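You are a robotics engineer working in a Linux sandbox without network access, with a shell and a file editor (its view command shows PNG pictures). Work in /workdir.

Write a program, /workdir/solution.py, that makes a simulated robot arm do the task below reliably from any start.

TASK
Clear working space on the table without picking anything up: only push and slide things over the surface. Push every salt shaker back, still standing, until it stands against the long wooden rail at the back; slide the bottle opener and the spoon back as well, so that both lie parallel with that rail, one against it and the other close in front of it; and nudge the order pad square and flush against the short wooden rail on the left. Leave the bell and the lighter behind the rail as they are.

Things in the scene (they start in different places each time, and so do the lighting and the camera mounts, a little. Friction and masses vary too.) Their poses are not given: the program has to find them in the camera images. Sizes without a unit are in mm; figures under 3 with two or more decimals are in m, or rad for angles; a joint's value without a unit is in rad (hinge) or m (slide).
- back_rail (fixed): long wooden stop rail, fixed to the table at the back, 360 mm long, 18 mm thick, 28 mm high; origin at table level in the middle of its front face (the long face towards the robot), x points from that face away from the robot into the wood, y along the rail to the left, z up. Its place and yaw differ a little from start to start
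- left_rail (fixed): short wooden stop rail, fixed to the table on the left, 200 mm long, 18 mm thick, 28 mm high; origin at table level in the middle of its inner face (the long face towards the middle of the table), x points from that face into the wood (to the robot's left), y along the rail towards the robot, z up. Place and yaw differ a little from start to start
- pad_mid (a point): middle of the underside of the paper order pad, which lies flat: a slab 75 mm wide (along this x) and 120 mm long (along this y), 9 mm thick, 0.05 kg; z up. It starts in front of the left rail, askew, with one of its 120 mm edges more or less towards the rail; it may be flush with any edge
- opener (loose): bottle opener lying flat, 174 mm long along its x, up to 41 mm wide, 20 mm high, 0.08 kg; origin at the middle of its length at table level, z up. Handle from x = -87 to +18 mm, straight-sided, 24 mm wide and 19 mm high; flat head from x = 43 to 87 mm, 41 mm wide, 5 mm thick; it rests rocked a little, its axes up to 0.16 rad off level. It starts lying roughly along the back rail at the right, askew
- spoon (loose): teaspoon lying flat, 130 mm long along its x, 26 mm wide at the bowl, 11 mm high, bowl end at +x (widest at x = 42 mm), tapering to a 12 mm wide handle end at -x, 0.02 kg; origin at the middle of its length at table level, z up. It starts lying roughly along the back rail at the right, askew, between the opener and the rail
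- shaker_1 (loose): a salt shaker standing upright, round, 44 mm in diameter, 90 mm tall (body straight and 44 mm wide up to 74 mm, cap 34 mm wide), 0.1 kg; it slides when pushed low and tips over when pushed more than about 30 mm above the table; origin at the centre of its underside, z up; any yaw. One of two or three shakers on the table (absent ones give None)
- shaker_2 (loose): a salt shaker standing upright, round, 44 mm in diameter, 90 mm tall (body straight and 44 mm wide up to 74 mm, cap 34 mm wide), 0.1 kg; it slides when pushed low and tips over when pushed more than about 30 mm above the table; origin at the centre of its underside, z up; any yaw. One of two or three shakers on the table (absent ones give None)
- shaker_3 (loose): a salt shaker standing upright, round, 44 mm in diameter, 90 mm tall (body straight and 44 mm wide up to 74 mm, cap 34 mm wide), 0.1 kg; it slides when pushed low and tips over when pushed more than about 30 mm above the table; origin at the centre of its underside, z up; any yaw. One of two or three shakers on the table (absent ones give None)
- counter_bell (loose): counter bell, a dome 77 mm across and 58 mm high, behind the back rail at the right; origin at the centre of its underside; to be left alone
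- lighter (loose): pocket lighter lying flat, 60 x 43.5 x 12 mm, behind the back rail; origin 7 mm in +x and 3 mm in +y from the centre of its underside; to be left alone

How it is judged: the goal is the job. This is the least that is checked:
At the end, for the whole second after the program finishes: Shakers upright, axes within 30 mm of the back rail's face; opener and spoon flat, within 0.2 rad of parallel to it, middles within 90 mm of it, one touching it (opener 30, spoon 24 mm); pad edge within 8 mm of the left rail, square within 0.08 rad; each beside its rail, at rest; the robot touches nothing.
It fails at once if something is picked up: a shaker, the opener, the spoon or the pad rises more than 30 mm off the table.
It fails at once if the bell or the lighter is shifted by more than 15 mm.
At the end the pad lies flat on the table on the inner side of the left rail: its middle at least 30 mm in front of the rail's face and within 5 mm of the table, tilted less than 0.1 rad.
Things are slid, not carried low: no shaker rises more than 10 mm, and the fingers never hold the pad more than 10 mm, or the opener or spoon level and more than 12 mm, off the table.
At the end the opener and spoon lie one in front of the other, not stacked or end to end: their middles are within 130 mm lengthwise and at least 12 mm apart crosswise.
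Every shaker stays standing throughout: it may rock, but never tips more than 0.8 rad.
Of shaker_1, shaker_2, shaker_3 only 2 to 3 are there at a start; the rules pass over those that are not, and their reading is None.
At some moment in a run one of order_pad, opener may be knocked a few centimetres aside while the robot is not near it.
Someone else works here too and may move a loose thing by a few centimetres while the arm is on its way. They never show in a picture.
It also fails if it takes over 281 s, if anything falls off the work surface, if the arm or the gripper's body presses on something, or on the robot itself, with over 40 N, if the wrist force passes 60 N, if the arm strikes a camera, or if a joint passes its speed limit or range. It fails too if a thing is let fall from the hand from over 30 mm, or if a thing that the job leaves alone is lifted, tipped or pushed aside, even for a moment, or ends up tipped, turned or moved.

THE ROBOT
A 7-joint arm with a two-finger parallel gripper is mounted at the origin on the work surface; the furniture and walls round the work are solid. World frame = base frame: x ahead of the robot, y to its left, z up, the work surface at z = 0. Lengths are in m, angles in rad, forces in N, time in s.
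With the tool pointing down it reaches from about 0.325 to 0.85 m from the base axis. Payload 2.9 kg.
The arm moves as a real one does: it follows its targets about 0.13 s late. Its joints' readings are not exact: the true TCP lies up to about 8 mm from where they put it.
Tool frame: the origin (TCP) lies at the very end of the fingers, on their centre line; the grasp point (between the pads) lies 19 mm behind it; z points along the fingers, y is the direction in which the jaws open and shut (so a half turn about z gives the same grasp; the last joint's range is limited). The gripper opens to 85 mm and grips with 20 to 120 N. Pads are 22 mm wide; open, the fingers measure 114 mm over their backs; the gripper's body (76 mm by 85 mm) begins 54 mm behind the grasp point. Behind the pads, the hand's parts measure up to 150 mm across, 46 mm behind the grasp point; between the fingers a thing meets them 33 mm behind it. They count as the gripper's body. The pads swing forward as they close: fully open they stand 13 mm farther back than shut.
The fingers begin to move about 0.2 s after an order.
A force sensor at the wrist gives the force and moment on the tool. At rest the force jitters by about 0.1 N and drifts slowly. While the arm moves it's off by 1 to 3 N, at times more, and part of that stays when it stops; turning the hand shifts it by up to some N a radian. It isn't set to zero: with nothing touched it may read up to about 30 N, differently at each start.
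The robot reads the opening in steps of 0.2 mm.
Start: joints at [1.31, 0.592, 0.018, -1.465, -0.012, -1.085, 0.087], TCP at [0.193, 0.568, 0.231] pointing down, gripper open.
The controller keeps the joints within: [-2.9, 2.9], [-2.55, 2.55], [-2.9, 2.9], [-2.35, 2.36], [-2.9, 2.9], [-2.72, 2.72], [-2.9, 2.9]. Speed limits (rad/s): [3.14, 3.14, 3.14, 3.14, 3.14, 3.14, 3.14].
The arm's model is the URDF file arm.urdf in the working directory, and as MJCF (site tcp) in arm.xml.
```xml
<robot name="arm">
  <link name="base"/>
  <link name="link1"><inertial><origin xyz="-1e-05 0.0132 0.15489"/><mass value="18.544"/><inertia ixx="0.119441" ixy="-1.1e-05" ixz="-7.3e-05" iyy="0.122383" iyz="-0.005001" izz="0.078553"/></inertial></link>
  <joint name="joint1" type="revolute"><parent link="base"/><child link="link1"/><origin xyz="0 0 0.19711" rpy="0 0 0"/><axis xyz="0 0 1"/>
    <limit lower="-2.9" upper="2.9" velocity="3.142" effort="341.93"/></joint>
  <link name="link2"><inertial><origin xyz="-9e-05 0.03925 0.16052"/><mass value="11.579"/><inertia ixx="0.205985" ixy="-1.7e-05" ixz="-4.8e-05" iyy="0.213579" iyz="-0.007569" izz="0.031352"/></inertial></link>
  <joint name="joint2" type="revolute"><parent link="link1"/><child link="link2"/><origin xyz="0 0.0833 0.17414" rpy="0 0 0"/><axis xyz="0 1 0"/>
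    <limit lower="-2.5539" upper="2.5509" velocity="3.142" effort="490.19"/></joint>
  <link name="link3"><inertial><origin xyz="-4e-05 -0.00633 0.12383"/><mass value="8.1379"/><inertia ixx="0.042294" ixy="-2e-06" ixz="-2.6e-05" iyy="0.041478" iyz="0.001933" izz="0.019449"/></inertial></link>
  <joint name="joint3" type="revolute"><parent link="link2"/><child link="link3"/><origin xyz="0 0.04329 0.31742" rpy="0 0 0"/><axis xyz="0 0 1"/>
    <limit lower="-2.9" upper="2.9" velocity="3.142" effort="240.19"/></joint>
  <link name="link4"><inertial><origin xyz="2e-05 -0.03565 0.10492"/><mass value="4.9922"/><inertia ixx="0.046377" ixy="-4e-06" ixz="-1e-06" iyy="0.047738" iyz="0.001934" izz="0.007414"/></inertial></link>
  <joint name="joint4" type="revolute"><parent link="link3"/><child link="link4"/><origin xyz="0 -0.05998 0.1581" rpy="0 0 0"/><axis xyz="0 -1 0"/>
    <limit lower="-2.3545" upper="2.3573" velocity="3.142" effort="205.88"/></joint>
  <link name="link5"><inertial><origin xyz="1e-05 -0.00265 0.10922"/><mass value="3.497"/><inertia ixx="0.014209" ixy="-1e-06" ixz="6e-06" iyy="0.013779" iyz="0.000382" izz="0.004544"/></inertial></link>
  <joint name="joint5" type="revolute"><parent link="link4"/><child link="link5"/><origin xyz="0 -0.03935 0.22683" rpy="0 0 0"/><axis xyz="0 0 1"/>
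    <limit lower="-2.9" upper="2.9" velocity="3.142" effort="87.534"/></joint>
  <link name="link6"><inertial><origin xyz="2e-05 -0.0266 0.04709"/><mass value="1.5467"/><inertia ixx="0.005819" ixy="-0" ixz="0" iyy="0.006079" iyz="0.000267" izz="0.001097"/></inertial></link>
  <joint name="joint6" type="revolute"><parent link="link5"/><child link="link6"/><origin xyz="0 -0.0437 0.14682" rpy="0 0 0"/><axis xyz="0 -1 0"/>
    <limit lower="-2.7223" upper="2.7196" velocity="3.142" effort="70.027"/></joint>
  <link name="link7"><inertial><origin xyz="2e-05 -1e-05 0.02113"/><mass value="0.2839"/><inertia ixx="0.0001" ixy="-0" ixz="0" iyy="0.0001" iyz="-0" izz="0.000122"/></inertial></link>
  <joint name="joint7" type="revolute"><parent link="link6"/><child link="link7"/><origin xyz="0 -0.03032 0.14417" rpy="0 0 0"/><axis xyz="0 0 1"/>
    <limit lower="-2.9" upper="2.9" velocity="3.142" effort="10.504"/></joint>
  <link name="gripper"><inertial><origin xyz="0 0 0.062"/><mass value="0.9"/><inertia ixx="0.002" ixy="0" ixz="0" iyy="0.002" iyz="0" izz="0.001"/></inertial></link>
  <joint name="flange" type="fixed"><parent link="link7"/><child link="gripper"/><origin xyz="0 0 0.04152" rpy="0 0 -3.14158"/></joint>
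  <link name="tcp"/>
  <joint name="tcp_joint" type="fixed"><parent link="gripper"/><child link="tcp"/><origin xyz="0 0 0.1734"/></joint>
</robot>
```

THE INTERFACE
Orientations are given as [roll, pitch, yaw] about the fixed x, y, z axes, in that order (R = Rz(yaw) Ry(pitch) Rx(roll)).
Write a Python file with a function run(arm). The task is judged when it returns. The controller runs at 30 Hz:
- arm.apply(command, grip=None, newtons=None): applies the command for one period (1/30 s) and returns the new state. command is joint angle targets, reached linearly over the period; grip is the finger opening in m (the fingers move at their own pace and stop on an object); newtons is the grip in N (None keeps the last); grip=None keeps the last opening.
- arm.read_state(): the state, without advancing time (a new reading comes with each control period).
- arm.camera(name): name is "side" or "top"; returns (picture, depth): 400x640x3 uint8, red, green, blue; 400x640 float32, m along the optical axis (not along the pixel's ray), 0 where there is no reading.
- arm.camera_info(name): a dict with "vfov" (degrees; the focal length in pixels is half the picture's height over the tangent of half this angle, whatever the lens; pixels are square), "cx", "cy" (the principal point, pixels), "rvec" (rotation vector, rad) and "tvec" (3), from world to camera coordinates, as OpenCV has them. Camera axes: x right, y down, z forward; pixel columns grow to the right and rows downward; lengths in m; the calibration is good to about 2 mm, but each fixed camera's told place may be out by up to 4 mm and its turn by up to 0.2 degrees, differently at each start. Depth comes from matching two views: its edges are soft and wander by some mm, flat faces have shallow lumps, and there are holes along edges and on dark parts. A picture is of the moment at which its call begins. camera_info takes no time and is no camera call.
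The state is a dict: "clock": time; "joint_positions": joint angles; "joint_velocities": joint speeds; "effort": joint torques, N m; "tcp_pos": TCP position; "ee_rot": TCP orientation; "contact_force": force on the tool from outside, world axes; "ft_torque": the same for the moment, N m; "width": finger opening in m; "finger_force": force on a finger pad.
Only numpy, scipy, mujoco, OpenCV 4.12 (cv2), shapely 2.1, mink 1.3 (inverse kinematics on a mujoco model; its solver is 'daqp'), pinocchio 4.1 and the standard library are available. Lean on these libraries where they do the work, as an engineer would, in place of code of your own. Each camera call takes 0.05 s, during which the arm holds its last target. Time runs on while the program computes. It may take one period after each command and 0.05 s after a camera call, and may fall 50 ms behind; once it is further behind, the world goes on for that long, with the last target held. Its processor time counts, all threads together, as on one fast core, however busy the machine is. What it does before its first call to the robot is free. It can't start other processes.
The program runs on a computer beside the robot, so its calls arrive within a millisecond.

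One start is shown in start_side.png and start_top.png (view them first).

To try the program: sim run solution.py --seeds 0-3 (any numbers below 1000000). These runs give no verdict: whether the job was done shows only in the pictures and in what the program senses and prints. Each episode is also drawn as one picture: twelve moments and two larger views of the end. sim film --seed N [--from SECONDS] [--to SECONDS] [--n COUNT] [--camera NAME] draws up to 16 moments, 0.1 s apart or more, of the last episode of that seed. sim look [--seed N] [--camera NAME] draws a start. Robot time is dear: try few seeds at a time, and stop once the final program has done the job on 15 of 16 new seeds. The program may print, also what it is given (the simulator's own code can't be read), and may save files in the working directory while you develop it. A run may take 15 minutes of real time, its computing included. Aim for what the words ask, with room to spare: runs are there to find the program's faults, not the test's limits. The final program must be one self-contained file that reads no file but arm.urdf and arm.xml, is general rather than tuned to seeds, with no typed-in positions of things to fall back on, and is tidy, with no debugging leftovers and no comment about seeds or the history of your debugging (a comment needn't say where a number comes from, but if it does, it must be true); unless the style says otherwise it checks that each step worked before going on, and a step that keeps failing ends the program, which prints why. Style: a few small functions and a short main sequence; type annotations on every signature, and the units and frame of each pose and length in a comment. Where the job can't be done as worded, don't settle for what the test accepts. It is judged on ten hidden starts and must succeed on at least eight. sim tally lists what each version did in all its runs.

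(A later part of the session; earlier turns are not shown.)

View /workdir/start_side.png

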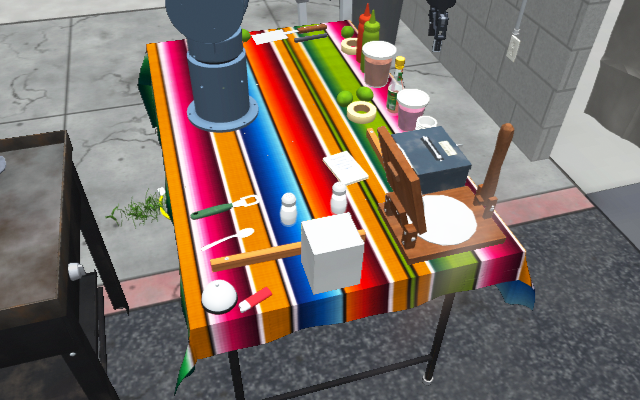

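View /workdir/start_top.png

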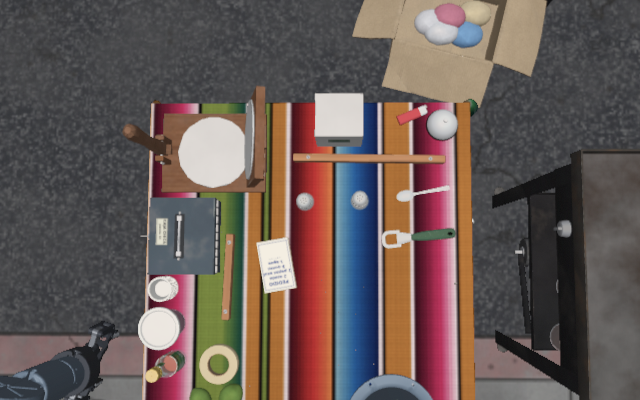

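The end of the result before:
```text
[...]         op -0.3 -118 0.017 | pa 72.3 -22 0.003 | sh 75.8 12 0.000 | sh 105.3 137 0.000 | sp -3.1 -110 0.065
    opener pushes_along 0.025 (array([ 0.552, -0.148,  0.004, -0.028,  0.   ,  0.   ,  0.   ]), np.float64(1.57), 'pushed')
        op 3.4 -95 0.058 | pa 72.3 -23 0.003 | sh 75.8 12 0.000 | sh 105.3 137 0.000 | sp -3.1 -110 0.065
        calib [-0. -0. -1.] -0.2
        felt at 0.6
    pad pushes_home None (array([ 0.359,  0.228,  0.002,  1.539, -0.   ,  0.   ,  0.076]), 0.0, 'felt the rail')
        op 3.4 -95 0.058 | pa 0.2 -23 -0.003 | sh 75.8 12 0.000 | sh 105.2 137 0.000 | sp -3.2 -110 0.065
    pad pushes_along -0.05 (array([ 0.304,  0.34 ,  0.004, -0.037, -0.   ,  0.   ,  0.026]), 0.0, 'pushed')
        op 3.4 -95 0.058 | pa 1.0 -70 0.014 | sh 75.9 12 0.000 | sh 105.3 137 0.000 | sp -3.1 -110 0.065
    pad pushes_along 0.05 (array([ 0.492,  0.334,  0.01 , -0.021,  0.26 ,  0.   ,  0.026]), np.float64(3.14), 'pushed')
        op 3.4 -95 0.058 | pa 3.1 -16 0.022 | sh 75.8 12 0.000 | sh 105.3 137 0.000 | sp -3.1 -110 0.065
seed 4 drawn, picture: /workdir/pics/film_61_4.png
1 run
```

```bash
cd /workdir; grep -v '#DEBUG' full.py > solution.py; awk 'length>120{print FILENAME":"FNR": "length}' solution.py; wc -l solution.py; sed -n '/^def find_things/,/^# -* the job/p' solution.py
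```

```text
solution.py:423: 121
solution.py:457: 121
solution.py:520: 121
solution.py:561: 121
solution.py:797: 121
834 solution.py
def find_things(view: View, back: Array, left: Array) -> list[Thing]:
    """All loose things on the robot's side of the two rails (world poses `back` and `left`)."""
    cues = cue_images(view)
    area = placed(back, box(-0.42, -0.30, -0.005, 0.40)) & placed(left, box(-0.70, -0.40, -0.025, 0.20))  # m
    free = shapely.contains_xy(area, GRID[..., 0], GRID[..., 1])
    things = []

    def add(kind: str, pose: Array, rail: Array) -> None:
        things.append(Thing(kind, refine(view, cues, SHAPES[kind], pose), rail))
        taken = footprint(SHAPES[kind], things[-1].pose).buffer(0.01 if kind == "shaker" else 0.003)
        free[shapely.contains_xy(taken, GRID[..., 0], GRID[..., 1])] = False

    top = Shape((Part(Point(0, 0).buffer(SHAKER_RADIUS), "shaker high", 0.075),), 0.090)
    while len(things) < 3:
        pose, score = search(view, cues, top, np.zeros(1), free)
        if score < 0.45:
            break
        add("shaker", pose, back)
    if len(things) < 2:
        raise Failure("cannot see two standing shakers")
    askew = np.arange(-0.9, 0.91, 0.06)
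    lengthwise = back[2] + np.concatenate([askew + np.pi / 2, askew - np.pi / 2])
    for kind, yaws, rail in (("pad", left[2] + np.arange(-1.56, 1.57, 0.06), left),
                             ("opener", lengthwise, back), ("spoon", lengthwise, back)):
        pose, score = search(view, cues, SHAPES[kind], yaws, free)
        if score < 0.25:
            raise Failure(f"cannot see the {kind}")
        add(kind, pose, rail)
    return things


def clutter_points(view: View, things: list[Thing]) -> Array:
    """World points (n, 3) on and below everything tall that is not one of the loose `things`."""
    points = view.cloud().reshape(-1, 3)
    points = points[(np.abs(points[:, 2] - 0.19) < 0.15) & (points[:, 0] > 0.16) & (np.abs(points[:, 1]) < 0.45)]
    loose = shapely.union_all([footprint(SHAPES[t.kind], t.pose) for t in things]).buffer(0.02)
    tops = points[~shapely.contains_xy(loose, points[:, 0], points[:, 1])]
    columns = np.vstack([tops * [1, 1, share] for share in np.linspace(0, 1, 30)])
    return np.unique(np.round(columns / 0.005), axis=0) * 0.005


# ---------------------------------------------------------------- the hand
# A stance is (x, y, z, yaw, back, left, opening): the world point midway between the two fingertips' leading
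# edges, the world direction they face, the lean of the wrist backwards and to the left, and the jaw opening.

TICK = 1 / 30                                  # s
FINGER_WIDTH, FINGER_THICKNESS = 0.022, 0.008  # m, at the tip
HOVER = 0.14                                   # m, fingertip height that clears every loose thing
PARK = np.array([0.28, -0.24, 0.18, -0.3, 0, 0, 0.04])  # stance out of both cameras' way
UP = np.array([0, 0, 1.0, 0, 0, 0, 0])


def ahead(yaw: float) -> Array:
    """Change of stance for 1 m along the world direction `yaw`."""
    return np.array([np.cos(yaw), np.sin(yaw), 0, 0, 0, 0, 0])


def at_height(stance: Array, z: float) -> Array:
    """The same stance with the fingertips `z` m above the table."""
    return stance + (z - stance[2]) * UP


def tip_setback(opening: float) -> float:
    """How far (m) the fingertips stand behind the TCP: they swing on an arc, 13 mm back when fully open."""
    return 0.0572 - np.sqrt(0.0575 ** 2 - (opening / 2 - 0.0057) ** 2)


def tool_pose(stance: Array) -> tuple[Array, Array]:
    """World position and rotation matrix of the TCP in a stance."""
    rotation = Rotation.from_euler("ZXY", [stance[3], np.pi - stance[5], stance[4]]).as_matrix()
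    return stance[:3] - rotation @ [FINGER_WIDTH / 2, 0, -tip_setback(stance[6])], rotation


@cache
def hand_points(opening_mm: int) -> Array:
    """Points (n, 3; m, tool frame) on a rough model of the fingers, their links, the gripper's body and the wrist."""
    y, back = opening_mm / 2, 1000 * tip_setback(opening_mm / 1000)
    slabs = [(Polygon([(y, back), (y + 8, back), (y + 14.5, back + 20), (y + 14.5, back + 38), (y, back + 38)]), 11),
             (LineString([(y + 8, back + 44), (y + 25, back + 51), (56 + 0.16 * y, 88 + 0.5 * y)]).buffer(7), 14),
             (LineString([(y + 7.5, back + 44.5), (13, 102)]).buffer(6), 19.5),
             (box(0, 73, 42.5, 175), 38), (box(0, 175, 50, 300), 50)]  # mm: (sideways, behind the TCP), half depth
    half = np.vstack([[(x, u, -v) for u, v in rim(outline, depth / 3) for x in np.linspace(-depth, depth, 4)]
                      for outline, depth in slabs]) / 1000
    return np.vstack([half, half * [1, -1, 1]])


def hand_cloud(stance: Array) -> Array:
    """World points (n, 3) on the hand in a stance."""
    position, rotation = tool_pose(stance)
    return hand_points(round(stance[6] * 1000)) @ rotation.T + position


def ease(duration: float) -> Array:
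    """Progress from 0 to 1 at each control period of a smooth move of `duration` s."""
    return 0.5 - 0.5 * np.cos(np.linspace(0, np.pi, int(duration / TICK) + 2)[1:])


class Hand:
    """Moves the arm through stances and feels for contact."""

    def __init__(self, arm: Any) -> None:
        self.arm, self.state = arm, arm.read_state()
        self.joints = np.array(self.state["joint_positions"])  # rad, as last commanded
        self.stance = PARK
        self.offset = np.zeros(3)  # m: where the joint readings put a point, less where it is in world
        model = mujoco.MjModel.from_xml_path("arm.xml")
        self.chain = mink.Configuration(model)
        self.tool = mink.FrameTask("tcp", "site", position_cost=1.0, orientation_cost=0.5)
        self.flat_wrist = mink.PostureTask(model, cost=np.array([0, 0, 0, 0, 0.02, 0, 0]))
        self.flat_wrist.set_target(np.zeros(7))
        self.limits = [mink.ConfigurationLimit(model, min_distance_from_limits=0.025),
                       mink.VelocityLimit(model, {f"joint{i}": 0.2 for i in range(1, 8)})]

    def solve(self, stance: Array, rounds: int = 25) -> Array | None:
        """Joint angles for a stance, found from the present ones; None if it is out of reach."""
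        position, rotation = tool_pose(stance)
        self.tool.set_target(mink.SE3.from_rotation_and_translation(mink.SO3.from_matrix(rotation),
                                                                    position + self.offset))
        self.chain.update(self.joints)
        for _ in range(rounds):
            change = mink.solve_ik(self.chain, [self.tool, self.flat_wrist], 1.0, "daqp", 1e-6, limits=self.limits)
            self.chain.integrate_inplace(change, 1.0)
        return self.chain.q if np.linalg.norm(self.tool.compute_error(self.chain)) < 0.001 else None

    def command(self, joints: Array | None, stance: Array) -> None:
        """Applies for one control period the joint angles (rad) that were solved for `stance`."""
        if joints is None:
            raise Failure(f"the arm cannot reach {np.round(stance[:3], 3)}")
        self.joints, self.stance = joints, stance
        self.state = self.arm.apply(joints, grip=stance[6], newtons=20)

    def rest(self, duration: float = 0.3) -> Array:
        """Holds still for `duration` s and returns the wrist force (N, world) at the end of it."""
        forces = []
        for _ in range(round(duration / TICK)):
            self.command(self.joints, self.stance)
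            forces.append(self.state["contact_force"])
        return np.mean(forces[-3:], axis=0)

    def swing(self, stance: Array) -> None:
        """Moves to a stance high above the table, straight in joint space."""
        start, goal = self.joints, self.solve(stance)
        if goal is None:
            raise Failure(f"the arm cannot reach {np.round(stance[:3], 3)}")
        for share in ease(0.5 + np.abs(goal - start).max()):
            self.command(start + share * (goal - start), stance)
        self.rest()

    def follow(self, stances: Array, speed: float, limit: float = np.inf) -> bool:
        """Moves through `stances` at a mean `speed` (m/s); backs off and is False if it meets over `limit` N."""
        path = np.vstack([self.stance, stances])
        along = np.cumsum(np.linalg.norm(np.diff(path[:, :4] * [1, 1, 1, 0.1], axis=0, prepend=0), axis=1))
        along -= along[0]
        free, passed = self.state["contact_force"], [self.stance]
        for share in ease(0.2 + along[-1] / speed):
            passed.append(np.array([np.interp(share * along[-1], along, column) for column in path.T]))
            self.command(self.solve(passed[-1], 2), passed[-1])
            if np.linalg.norm(self.state["contact_force"] - free) > limit:
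                for stance in passed[-3:-12:-2]:
                    self.command(self.solve(stance, 2), stance)
                return False
        return True

    def feel(self, direction: Array, distance: float, speed: float, force: float = 2.0) -> Array | None:
        """Creeps up to `distance` m along a change of stance until it meets `force` N.

        Returns the fingertips' world point (3,) by the joint readings at that moment, or None if nothing was met.
        """
        free = self.rest()
        for _ in range(int(distance / speed / TICK)):
            stance = self.stance + direction * speed * TICK
            self.command(self.solve(stance, 2), stance)
            if (free - self.state["contact_force"]) @ direction[:3] > force:
                return self.tips()
        return None

    def tips(self) -> Array:
        """World point (3,) of the fingertips by the joint readings."""
        return self.state["tcp_pos"] - self.offset + self.stance[:3] - tool_pose(self.stance)[0]

    def correct(self, error: Array) -> None:
        """Takes note, without moving, that the joint readings put the fingertips `error` (3,; m, world) too far."""
        self.offset = self.offset + error
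        self.stance = self.stance - np.pad(error, (0, 4))

    def calibrate(self, direction: Array, surface: Array, distance: float, speed: float) -> None:
        """Touches a surface through the world point `surface` (3,) and corrects the offset along `direction`."""
        touched = self.feel(direction, distance, speed)
        if touched is None:
            raise Failure(f"felt nothing where a surface should be, at {np.round(surface, 3)}")
        self.correct((touched - surface) @ direction[:3] * direction[:3])
        self.follow(self.stance - 0.016 * direction, 0.08)


def calibrate_on_rail(hand: Hand, back: Array) -> None:
    """Ties the joint readings to the camera by touching the top, face and right end of the back rail (world pose)."""
    end, middle = -BACK_LENGTH / 2, RAIL_THICKNESS / 2

    def stance(x: float, y: float, z: float, turn: float = 0.0) -> Array:
        """Stance with shut jaws at a point in the rail's frame."""
        return np.array([*place(back, [x, y]), z, back[2] + turn, 0, 0, 0])

    top = stance(middle + FINGER_WIDTH / 2, end + 0.018, RAIL_HEIGHT)
    hand.swing(top + 0.06 * UP)
    hand.follow(top + 0.011 * UP, 0.08)
    hand.calibrate(-UP, top[:3], 0.025, 0.007)
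    for contact in (stance(0, end + 0.025, 0.019), stance(middle, end, 0.019, np.pi / 2)):
        start = contact - 0.020 * ahead(contact[3])
        hand.follow([at_height(hand.stance, 0.045), at_height(start, 0.045)], 0.10)
        hand.follow(start, 0.05)
        hand.calibrate(ahead(contact[3]), contact[:3], 0.040, 0.012)
    hand.follow(hand.stance + 0.08 * UP, 0.15)


def sighting_error(hand: Hand, empty: View, now: View) -> Array:
    """By how much (3,; m, world) the joint readings miss the leaning fingers' light pads in the top picture `now`.

    `empty` is a top picture without the arm. Zero if the pads cannot be made out.
    """
    cue = cue_images(now)["grey"] * np.clip(np.abs(now.rgb - empty.rgb).max(axis=2) / 25, 0, 1)
    rotation, middle = tool_pose(hand.stance)[1], hand.stance[6] / 2 + FINGER_THICKNESS / 2
    shifts = np.array(list(product(np.arange(-0.012, 0.0121, 0.0005), repeat=2)))

    def brightness(across: tuple[float, ...], behind: tuple[float, ...]) -> Array:
        """Mean cue, for each shift, at points so many m across each pad's front edge and behind its tip."""
        points = hand.tips() + [rotation @ [0, side * middle + u, -v] for side, u, v in product((1, -1), across, behind)]
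        return now.sample(cue, points[:, :2] + shifts[:, None], points[:, 2]).mean(axis=1)

    on, along = (-0.0015, 0.0, 0.0015), (0.004, 0.010, 0.016, 0.022)
    contrast = brightness(on, along) - (brightness((-0.006, 0.006), along) + brightness(on, (-0.003, -0.007))) / 2
    return -np.append(shifts[contrast.argmax()], 0) if contrast.max() > 0.45 else np.zeros(3)


def something_moved(hand: Hand, before: View) -> bool:
    """Whether the side camera sees the table changed since `before`, leaving out what the robot hides."""
    now, points = View(hand.arm, "side"), hand_cloud(hand.stance)
    hidden = np.zeros(now.depth.shape, np.uint8)
    for pixel in now.pixels(points[:, :2], points[:, 2]).round().astype(int).tolist():
        cv2.circle(hidden, pixel, 4, 1, -1)
    x, y, z = before.cloud().transpose(2, 0, 1)
    on_table = (x > 0.22) & (y > -0.2) & (np.abs(z - 0.04) < 0.055)
    in_view = (hidden == 0) & (now.depth > before.depth - 0.03) & (now.rgb.max(axis=2) > 120)
    changed = on_table & in_view & (np.abs(now.rgb - before.rgb).max(axis=2) > 60)
    return ndimage.binary_opening(changed, np.ones((3, 3))).sum() > 20


# ---------------------------------------------------------------- planning

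class Rule(NamedTuple):
    """How a kind of thing is pushed and when it counts as in place; lengths in m, in its rail's frame."""
    lanes: Array                               # places along the rail; it is aimed at the nearest
    span: tuple[float, float]                  # where along the rail its middle may end up
    gap: float                                 # how far short of its resting place it may lie
    skew: float                                # rad by which it may lie out of square
    stations: tuple[tuple[float, float], ...]  # pairs of places along a flat thing for the two fingers
    run_ups: tuple[float, ...]                 # how far behind it the fingers may come down


RULES = {  # in the order of work; the utensils take the right part of the back rail and the shakers the rest
    "spoon": Rule(np.array([-0.112]), (-0.155, -0.060), 0.003, 0.10, ((0.042, -0.022), (0.034, -0.016)), (0.014, 0.009)),
    "shaker": Rule(np.array([0.005, 0.078, 0.151]), (-0.170, 0.170), 0.0025, np.inf, (), (0.012,)),
    "pad": Rule(np.linspace(-0.035, 0.035, 15), (-0.060, 0.060), 0.003, 0.035,
                ((0.042, -0.042), (0.028, -0.028), (0.017, -0.017)), (0.022, 0.015)),
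    "opener": Rule(np.array([-0.118]), (-0.155, -0.060), 0.007, 0.10,
                   ((0.056, -0.036), (0.034, -0.045), (0.010, -0.050), (0.006, -0.032)), (0.014, 0.009)),
}
SIDE_LEANS = ((0.15, 0, -0.15, 0), (0.3, 0, -0.15, 0), (0.15, 0.15, -0.15, 0),  # rad: lean to the left at the start and
              (0.3, 0.2, -0.3, 0), (0.3, 0.3, -0.15, 0), (0.3, 0.3, -0.3, -0.15),  # end of a push, then twist likewise
              (0.4, 0.4, -0.1, 0))
SKIM = 0.0025                # m above the table at which the fingertips push a flat thing home
SLANT = 0.35                 # m sideways per m ahead that a push home may go
OPENER_GAP = 0.005           # m left between the opener and the spoon
OVERLAP = 0.012              # m beyond its resting place at which a thing must be lying on another
ROOMY, TIGHT = 0.008, 0.004  # m of clearance that the hand should have, and must have


class Push(NamedTuple):
    thing: Thing
    poses: Array    # (n, 3) world poses of the thing along the push
    stances: Array  # (n, 7) stances that go with them
    facing: float   # rad from the way the fingers face to the way they push
    run_up: float   # m behind the thing at which the fingers come down
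    to_rail: bool   # whether the push ends by feeling the rail


def resting_pose(thing: Thing) -> Array:
    """Where a thing belongs, in its rail's frame, if it keeps its place along the rail."""
    _, y, yaw = relative(thing.rail, thing.pose)
    square = {"shaker": yaw, "pad": np.round(yaw / (np.pi / 2)) * np.pi / 2}.get(thing.kind, np.sign(yaw) * np.pi / 2)
    depth = footprint(SHAPES[thing.kind], np.array([0, 0, square])).bounds[2]
    if thing.kind == "opener":
        depth += 2 * footprint(SHAPES["spoon"], np.zeros(3)).bounds[3] + OPENER_GAP
    return np.array([-depth, y, square])


def seated(thing: Thing) -> bool:
    """Whether a thing lies square and as near its rail as it should."""
    gap, _, skew = resting_pose(thing) - relative(thing.rail, thing.pose)
    return -OVERLAP < gap < RULES[thing.kind].gap and abs(skew) < RULES[thing.kind].skew


def in_place(thing: Thing) -> bool:
    """Whether a thing is seated, and at the right stretch of its rail."""
    low, high = RULES[thing.kind].span
    return seated(thing) and low < resting_pose(thing)[1] < high


def nearest_lane(thing: Thing) -> float:
    """The place along its rail (m) that a thing is aimed at."""
    lanes = RULES[thing.kind].lanes
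    return lanes[np.abs(lanes - resting_pose(thing)[1]).argmin()]


def slide(thing: Thing, goal: Array) -> Array:
    """World poses (n, 3) that take a thing to `goal` (in its rail's frame), turning early on the way."""
    start, shares = relative(thing.rail, thing.pose), np.linspace(0, 1, 16)
    blend = np.column_stack([shares, shares, np.minimum(shares / 0.6, 1)])
    return np.array([compose(thing.rail, pose) for pose in start + blend * (goal - start)])


@cache
def notch_stance(back: float, left: float) -> Array:
    """Stance with a shaker at the origin in the notch between the fingertips, which face along x, 5 mm off the table."""
    opening = 0.028
    stance = np.array([-np.sqrt(SHAKER_RADIUS ** 2 - (opening / 2 * np.cos(left)) ** 2), 0, 0, 0, back, left, opening])
    return stance + (0.005 - hand_cloud(stance)[:, 2].min()) * UP


def shaker_pushes(thing: Thing, goal: Array) -> Iterator[Push]:
    """Ways to push a shaker to `goal` (in its rail's frame) with the fingertips alone.

    The wrist leans back to keep the gripper's body off the cap, the more as the arm gains reach,
    and leans or twists sideways to get the finger links past a neighbour.
    """
    poses = slide(thing, goal)
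    dx, dy, _ = goal - relative(thing.rail, thing.pose)
    heading = np.arctan2(dy, dx)
    sideways = [np.zeros(4), *[side * np.array(lean) for lean in SIDE_LEANS for side in (1, -1)]]
    for lean, back in product(sideways, (0.54, 0.45, 0.38)):
        twists = np.clip(lean[2:], heading - 0.3, heading + 0.3)  # more would let the shaker roll out of the notch
        first, last = [back, lean[0], twists[0]], [min(0.56, back + 1.8 * dx), lean[1], twists[1]]
        stances = []
        for pose, (*leans, twist) in zip(poses, np.linspace(first, last, len(poses)).round(3)):
            notch = notch_stance(*leans)
            x, y, yaw = compose(np.array([*pose[:2], thing.rail[2] + twist]), notch[[0, 1, 3]])
            stances.append([x, y, notch[2], yaw, *notch[4:]])
        yield Push(thing, poses, np.array(stances), 0.0, RULES["shaker"].run_ups[0], True)


def holds(kind: str, turn: float) -> Iterator[tuple[Array, float]]:
    """Ways to meet a flat thing whose yaw is `turn` from the push.

    Each is a pose in the thing's frame, midway between the contacts and facing along the push, and a jaw opening (m).
    """
    outline, unturn = footprint(SHAPES[kind], np.array([0, 0, turn])), np.array([0, 0, -turn])
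    if kind != "pad" and abs(np.sin(turn)) < 0.5:  # a utensil seen end on takes the shut fingers
        yield compose(unturn, np.array([outline.bounds[0], 0, 0])), 0.0
        return
    for pair in np.array(RULES[kind].stations) * (1 if kind == "pad" else np.sin(turn)):
        tips = np.array([[(outline & box(-1, y - FINGER_THICKNESS / 2, 1, y + FINGER_THICKNESS / 2)).bounds[0], y]
                         for y in sorted(pair)])
        span = tips[1] - tips[0]
        if np.isfinite(span).all():
            yield compose(unturn, np.array([*tips.mean(axis=0), -np.arctan2(*span)])), np.hypot(*span) - FINGER_THICKNESS


def flat_pushes(thing: Thing, goal: Array, heading: float = 0.0) -> Iterator[Push]:
    """Ways to push a flat thing to `goal`, ending along `heading` (both in its rail's frame)."""
    poses, z = slide(thing, goal), SKIM if heading == 0 else SKIM + 0.0015
    for (hold, opening), lean, run_up in product(holds(thing.kind, goal[2] - heading), (0.0, 0.08, 0.16, 0.26),
                                                 RULES[thing.kind].run_ups):
        contacts = np.array([compose(pose, hold) for pose in poses])
        contacts[:, 2] -= 2 * np.pi * np.round(contacts[0, 2] / (2 * np.pi))
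        side = np.sign(contacts[0, 2])
        if opening == 0:  # with the back of a finger, the hand being slimmest that way
            facing, to_tips = side * np.pi / 2, [-FINGER_THICKNESS, -side * FINGER_WIDTH / 2]
        elif abs(contacts[0, 2]) > 2.4:  # with the fingers' rear edges, which spares the last joint a half turn
            facing, to_tips = side * np.pi, [-FINGER_WIDTH, 0]
        else:
            facing, to_tips = 0.0, [0, 0]
        # Leaning ahead reaches nearer the arm's base; leaning back keeps the hand off tall things at the back.
        back, height = (-lean, z) if facing == 0 else (lean, z + FINGER_WIDTH * np.sin(lean))
        stances = np.array([[*place(at, to_tips), height, at[2] - facing, back, 0, opening] for at in contacts])
        yield Push(thing, poses, stances, facing, run_up, heading == 0 and thing.kind != "opener")


def pushes_home(thing: Thing) -> Iterator[Push]:
    """Ways to push a thing towards where it belongs, the most direct first."""
    x, y, yaw = resting_pose(thing)
    travel = x - relative(thing.rail, thing.pose)[0]
    if seated(thing):
        yield from pushes_along(thing)
    elif travel > -OVERLAP:
        slant = SLANT * max(travel, 0)
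        aim, (low, high) = np.clip(nearest_lane(thing), y - slant, y + slant), RULES[thing.kind].span
        for lane in aim + np.array([0, 0.01, -0.01, 0.02, -0.02, 0.035, -0.035]):
            if lane == aim or (abs(lane - y) < slant and low + 0.012 < lane < high - 0.012):
                yield from (shaker_pushes if thing.kind == "shaker" else flat_pushes)(thing, np.array([x, lane, yaw]))


def pushes_along(thing: Thing) -> Iterator[Push]:
    """Ways to push a flat thing lengthwise into its lane, if it is well out of it."""
    pose = relative(thing.rail, thing.pose)
    way = nearest_lane(thing) - pose[1]
    heading = np.sign(way) * np.pi / 2 + pose[2] - resting_pose(thing)[2]
    if thing.kind != "shaker" and abs(way) > 0.015:
        yield from flat_pushes(thing, pose + abs(way) * np.array([np.cos(heading), np.sin(heading), 0]), heading)


def pushes_aside(thing: Thing, neighbours: list[Thing]) -> Iterator[Push]:
    """Ways to push a shaker slantwise, away from the one of `neighbours` that stands nearest along the rail."""
    pose, lanes = relative(thing.rail, thing.pose), RULES["shaker"].lanes
    apart = min((pose[1] - relative(t.rail, t.pose)[1] for t in neighbours), key=abs)
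    for heading, way in product(np.sign(apart) * np.array([0.7, 1.1, 1.5]), (0.035, 0.020)):
        goal = pose + way * np.array([np.cos(heading), np.sin(heading), 0])
        travel = -SHAKER_RADIUS - goal[0]
        stray = max(lanes[0] - goal[1], goal[1] - lanes[-1])  # m beyond the outer lanes, to be made up on the way home
        if abs(apart) < 0.07 and travel > 0.005 and stray < SLANT * travel:
            yield from (push._replace(to_rail=False) for push in shaker_pushes(thing, goal))


def pushes_away(thing: Thing) -> Iterator[Push]:
    """Ways to push a flat thing 40 mm away from its rail."""
    x, y, _ = relative(thing.rail, thing.pose)
    return flat_pushes(thing, np.array([x - 0.04, y, resting_pose(thing)[2]]), np.pi)


def solid_points(shape: Shape, pose: Array) -> Array:
    """World points (n, 3) that fill a shape standing at a world pose."""
    outline = footprint(shape, pose)
    xy = np.vstack([rim(outline, 0.003), GRID[shapely.contains_xy(outline, GRID[..., 0], GRID[..., 1])]])
    return np.vstack([np.column_stack([xy, np.full(len(xy), z)]) for z in np.arange(shape.height, 0, -0.004)])


def landing(push: Push) -> Array:
    """The stance in which the fingers come down behind the thing."""
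    return push.stances[0] - push.run_up * ahead(push.stances[0, 3] + push.facing)


def backed_off(push: Push, stance: Array) -> Array:
    """The stance just clear of the thing after pushing it as far as `stance`."""
    return stance - 0.012 * ahead(stance[3] + push.facing) + 0.008 * UP


def clear_parts(pushes: Iterator[Push], others: list[Thing], fixed: Array, room: float) -> Iterator[tuple[Push, bool]]:
    """Each push, cut short where the hand comes within `room` m of `others` or `fixed` points, and whether it is whole.

    Obstacles are solid down to the table, so the way down and the way up need no check of their own.
    """
    tree = cKDTree(np.vstack([fixed, *[solid_points(SHAPES[t.kind], t.pose) for t in others]]))
    taken = shapely.union_all([footprint(SHAPES[t.kind], t.pose) for t in others])

    @cache
    def thing_clear(kind: str, *pose: float) -> bool:
        return taken.distance(footprint(SHAPES[kind], np.array(pose))) > room / 3

    def hand_clear(stance: Array) -> bool:
        return np.isinf(tree.query(hand_cloud(stance), distance_upper_bound=room)[0]).all()

    for push in pushes:
        if not hand_clear(landing(push)):
            continue
        count = 1
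        while count < len(push.poses) and thing_clear(push.thing.kind, *push.poses[count]) \
                and hand_clear(push.stances[count]):
            count += 1
        if count > 1 and hand_clear(backed_off(push, push.stances[count - 1])):
            whole = count == len(push.poses)
            yield push._replace(poses=push.poses[:count], stances=push.stances[:count],
                                to_rail=push.to_rail and whole), whole


def reachable(hand: Hand, push: Push) -> bool:
    """Whether the arm reaches all of a push with 8 mm to spare towards its base."""
    ends = [landing(push), backed_off(push, push.stances[-1])]
    stances = [*[at_height(stance, HOVER) for stance in ends], *ends, push.stances[len(push.stances) // 2]]
    return all(hand.solve(s - 0.008 * ahead(np.arctan2(s[1], s[0]))) is not None for s in stances)


def choose(hand: Hand, options: list[tuple[Thing, Callable]], things: list[Thing], fixed: Array) -> Push | None:
    """The first of the options' pushes that there is room for, else the longest part of one that gets a shaker on."""
    for room in (ROOMY, TIGHT):
        best, best_gain = None, 0.015
        for thing, pushes in options:
            needed = TIGHT if thing.kind == "spoon" else room  # the fingers end close to the rail behind the spoon
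            for push, whole in clear_parts(pushes(thing), [t for t in things if t is not thing], fixed, needed):
                gain = np.linalg.norm(push.poses[-1, :2] - push.poses[0, :2])
                if (whole or (thing.kind == "shaker" and gain > best_gain)) and reachable(hand, push):
                    if whole:
                        return push
                    best, best_gain = push, gain
        if best is not None:
            return best
    return None


def next_push(hand: Hand, things: list[Thing], fixed: Array) -> Push:
    """The push to make now; `fixed` holds world points (n, 3) on the rails and the clutter."""
    waiting = sorted((t for t in things if not in_place(t)), key=lambda t: (list(RULES).index(t.kind), -t.pose[1]))
    opener = next(t for t in things if t.kind == "opener")
    options = [(thing, pushes_home) for thing in waiting]
    if waiting[0].kind == "spoon":  # the opener waits, and gives way if the fingers cannot get behind the spoon
        options = [options[0], (opener, pushes_away), *[option for option in options[1:] if option[0] is not opener]]
    shakers = [t for t in things if t.kind == "shaker"]
    make_room = [*[(t, partial(pushes_aside, neighbours=[s for s in shakers if s is not t])) for t in shakers],
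                 *[(t, pushes_along) for t in things], (opener, pushes_away)]
    push = choose(hand, options, things, fixed) or choose(hand, make_room, things, fixed)
    if push is None:
        raise Failure("no room for the hand at: " + ", ".join(t.kind for t in waiting))
    return push


# ---------------------------------------------------------------- the job
```

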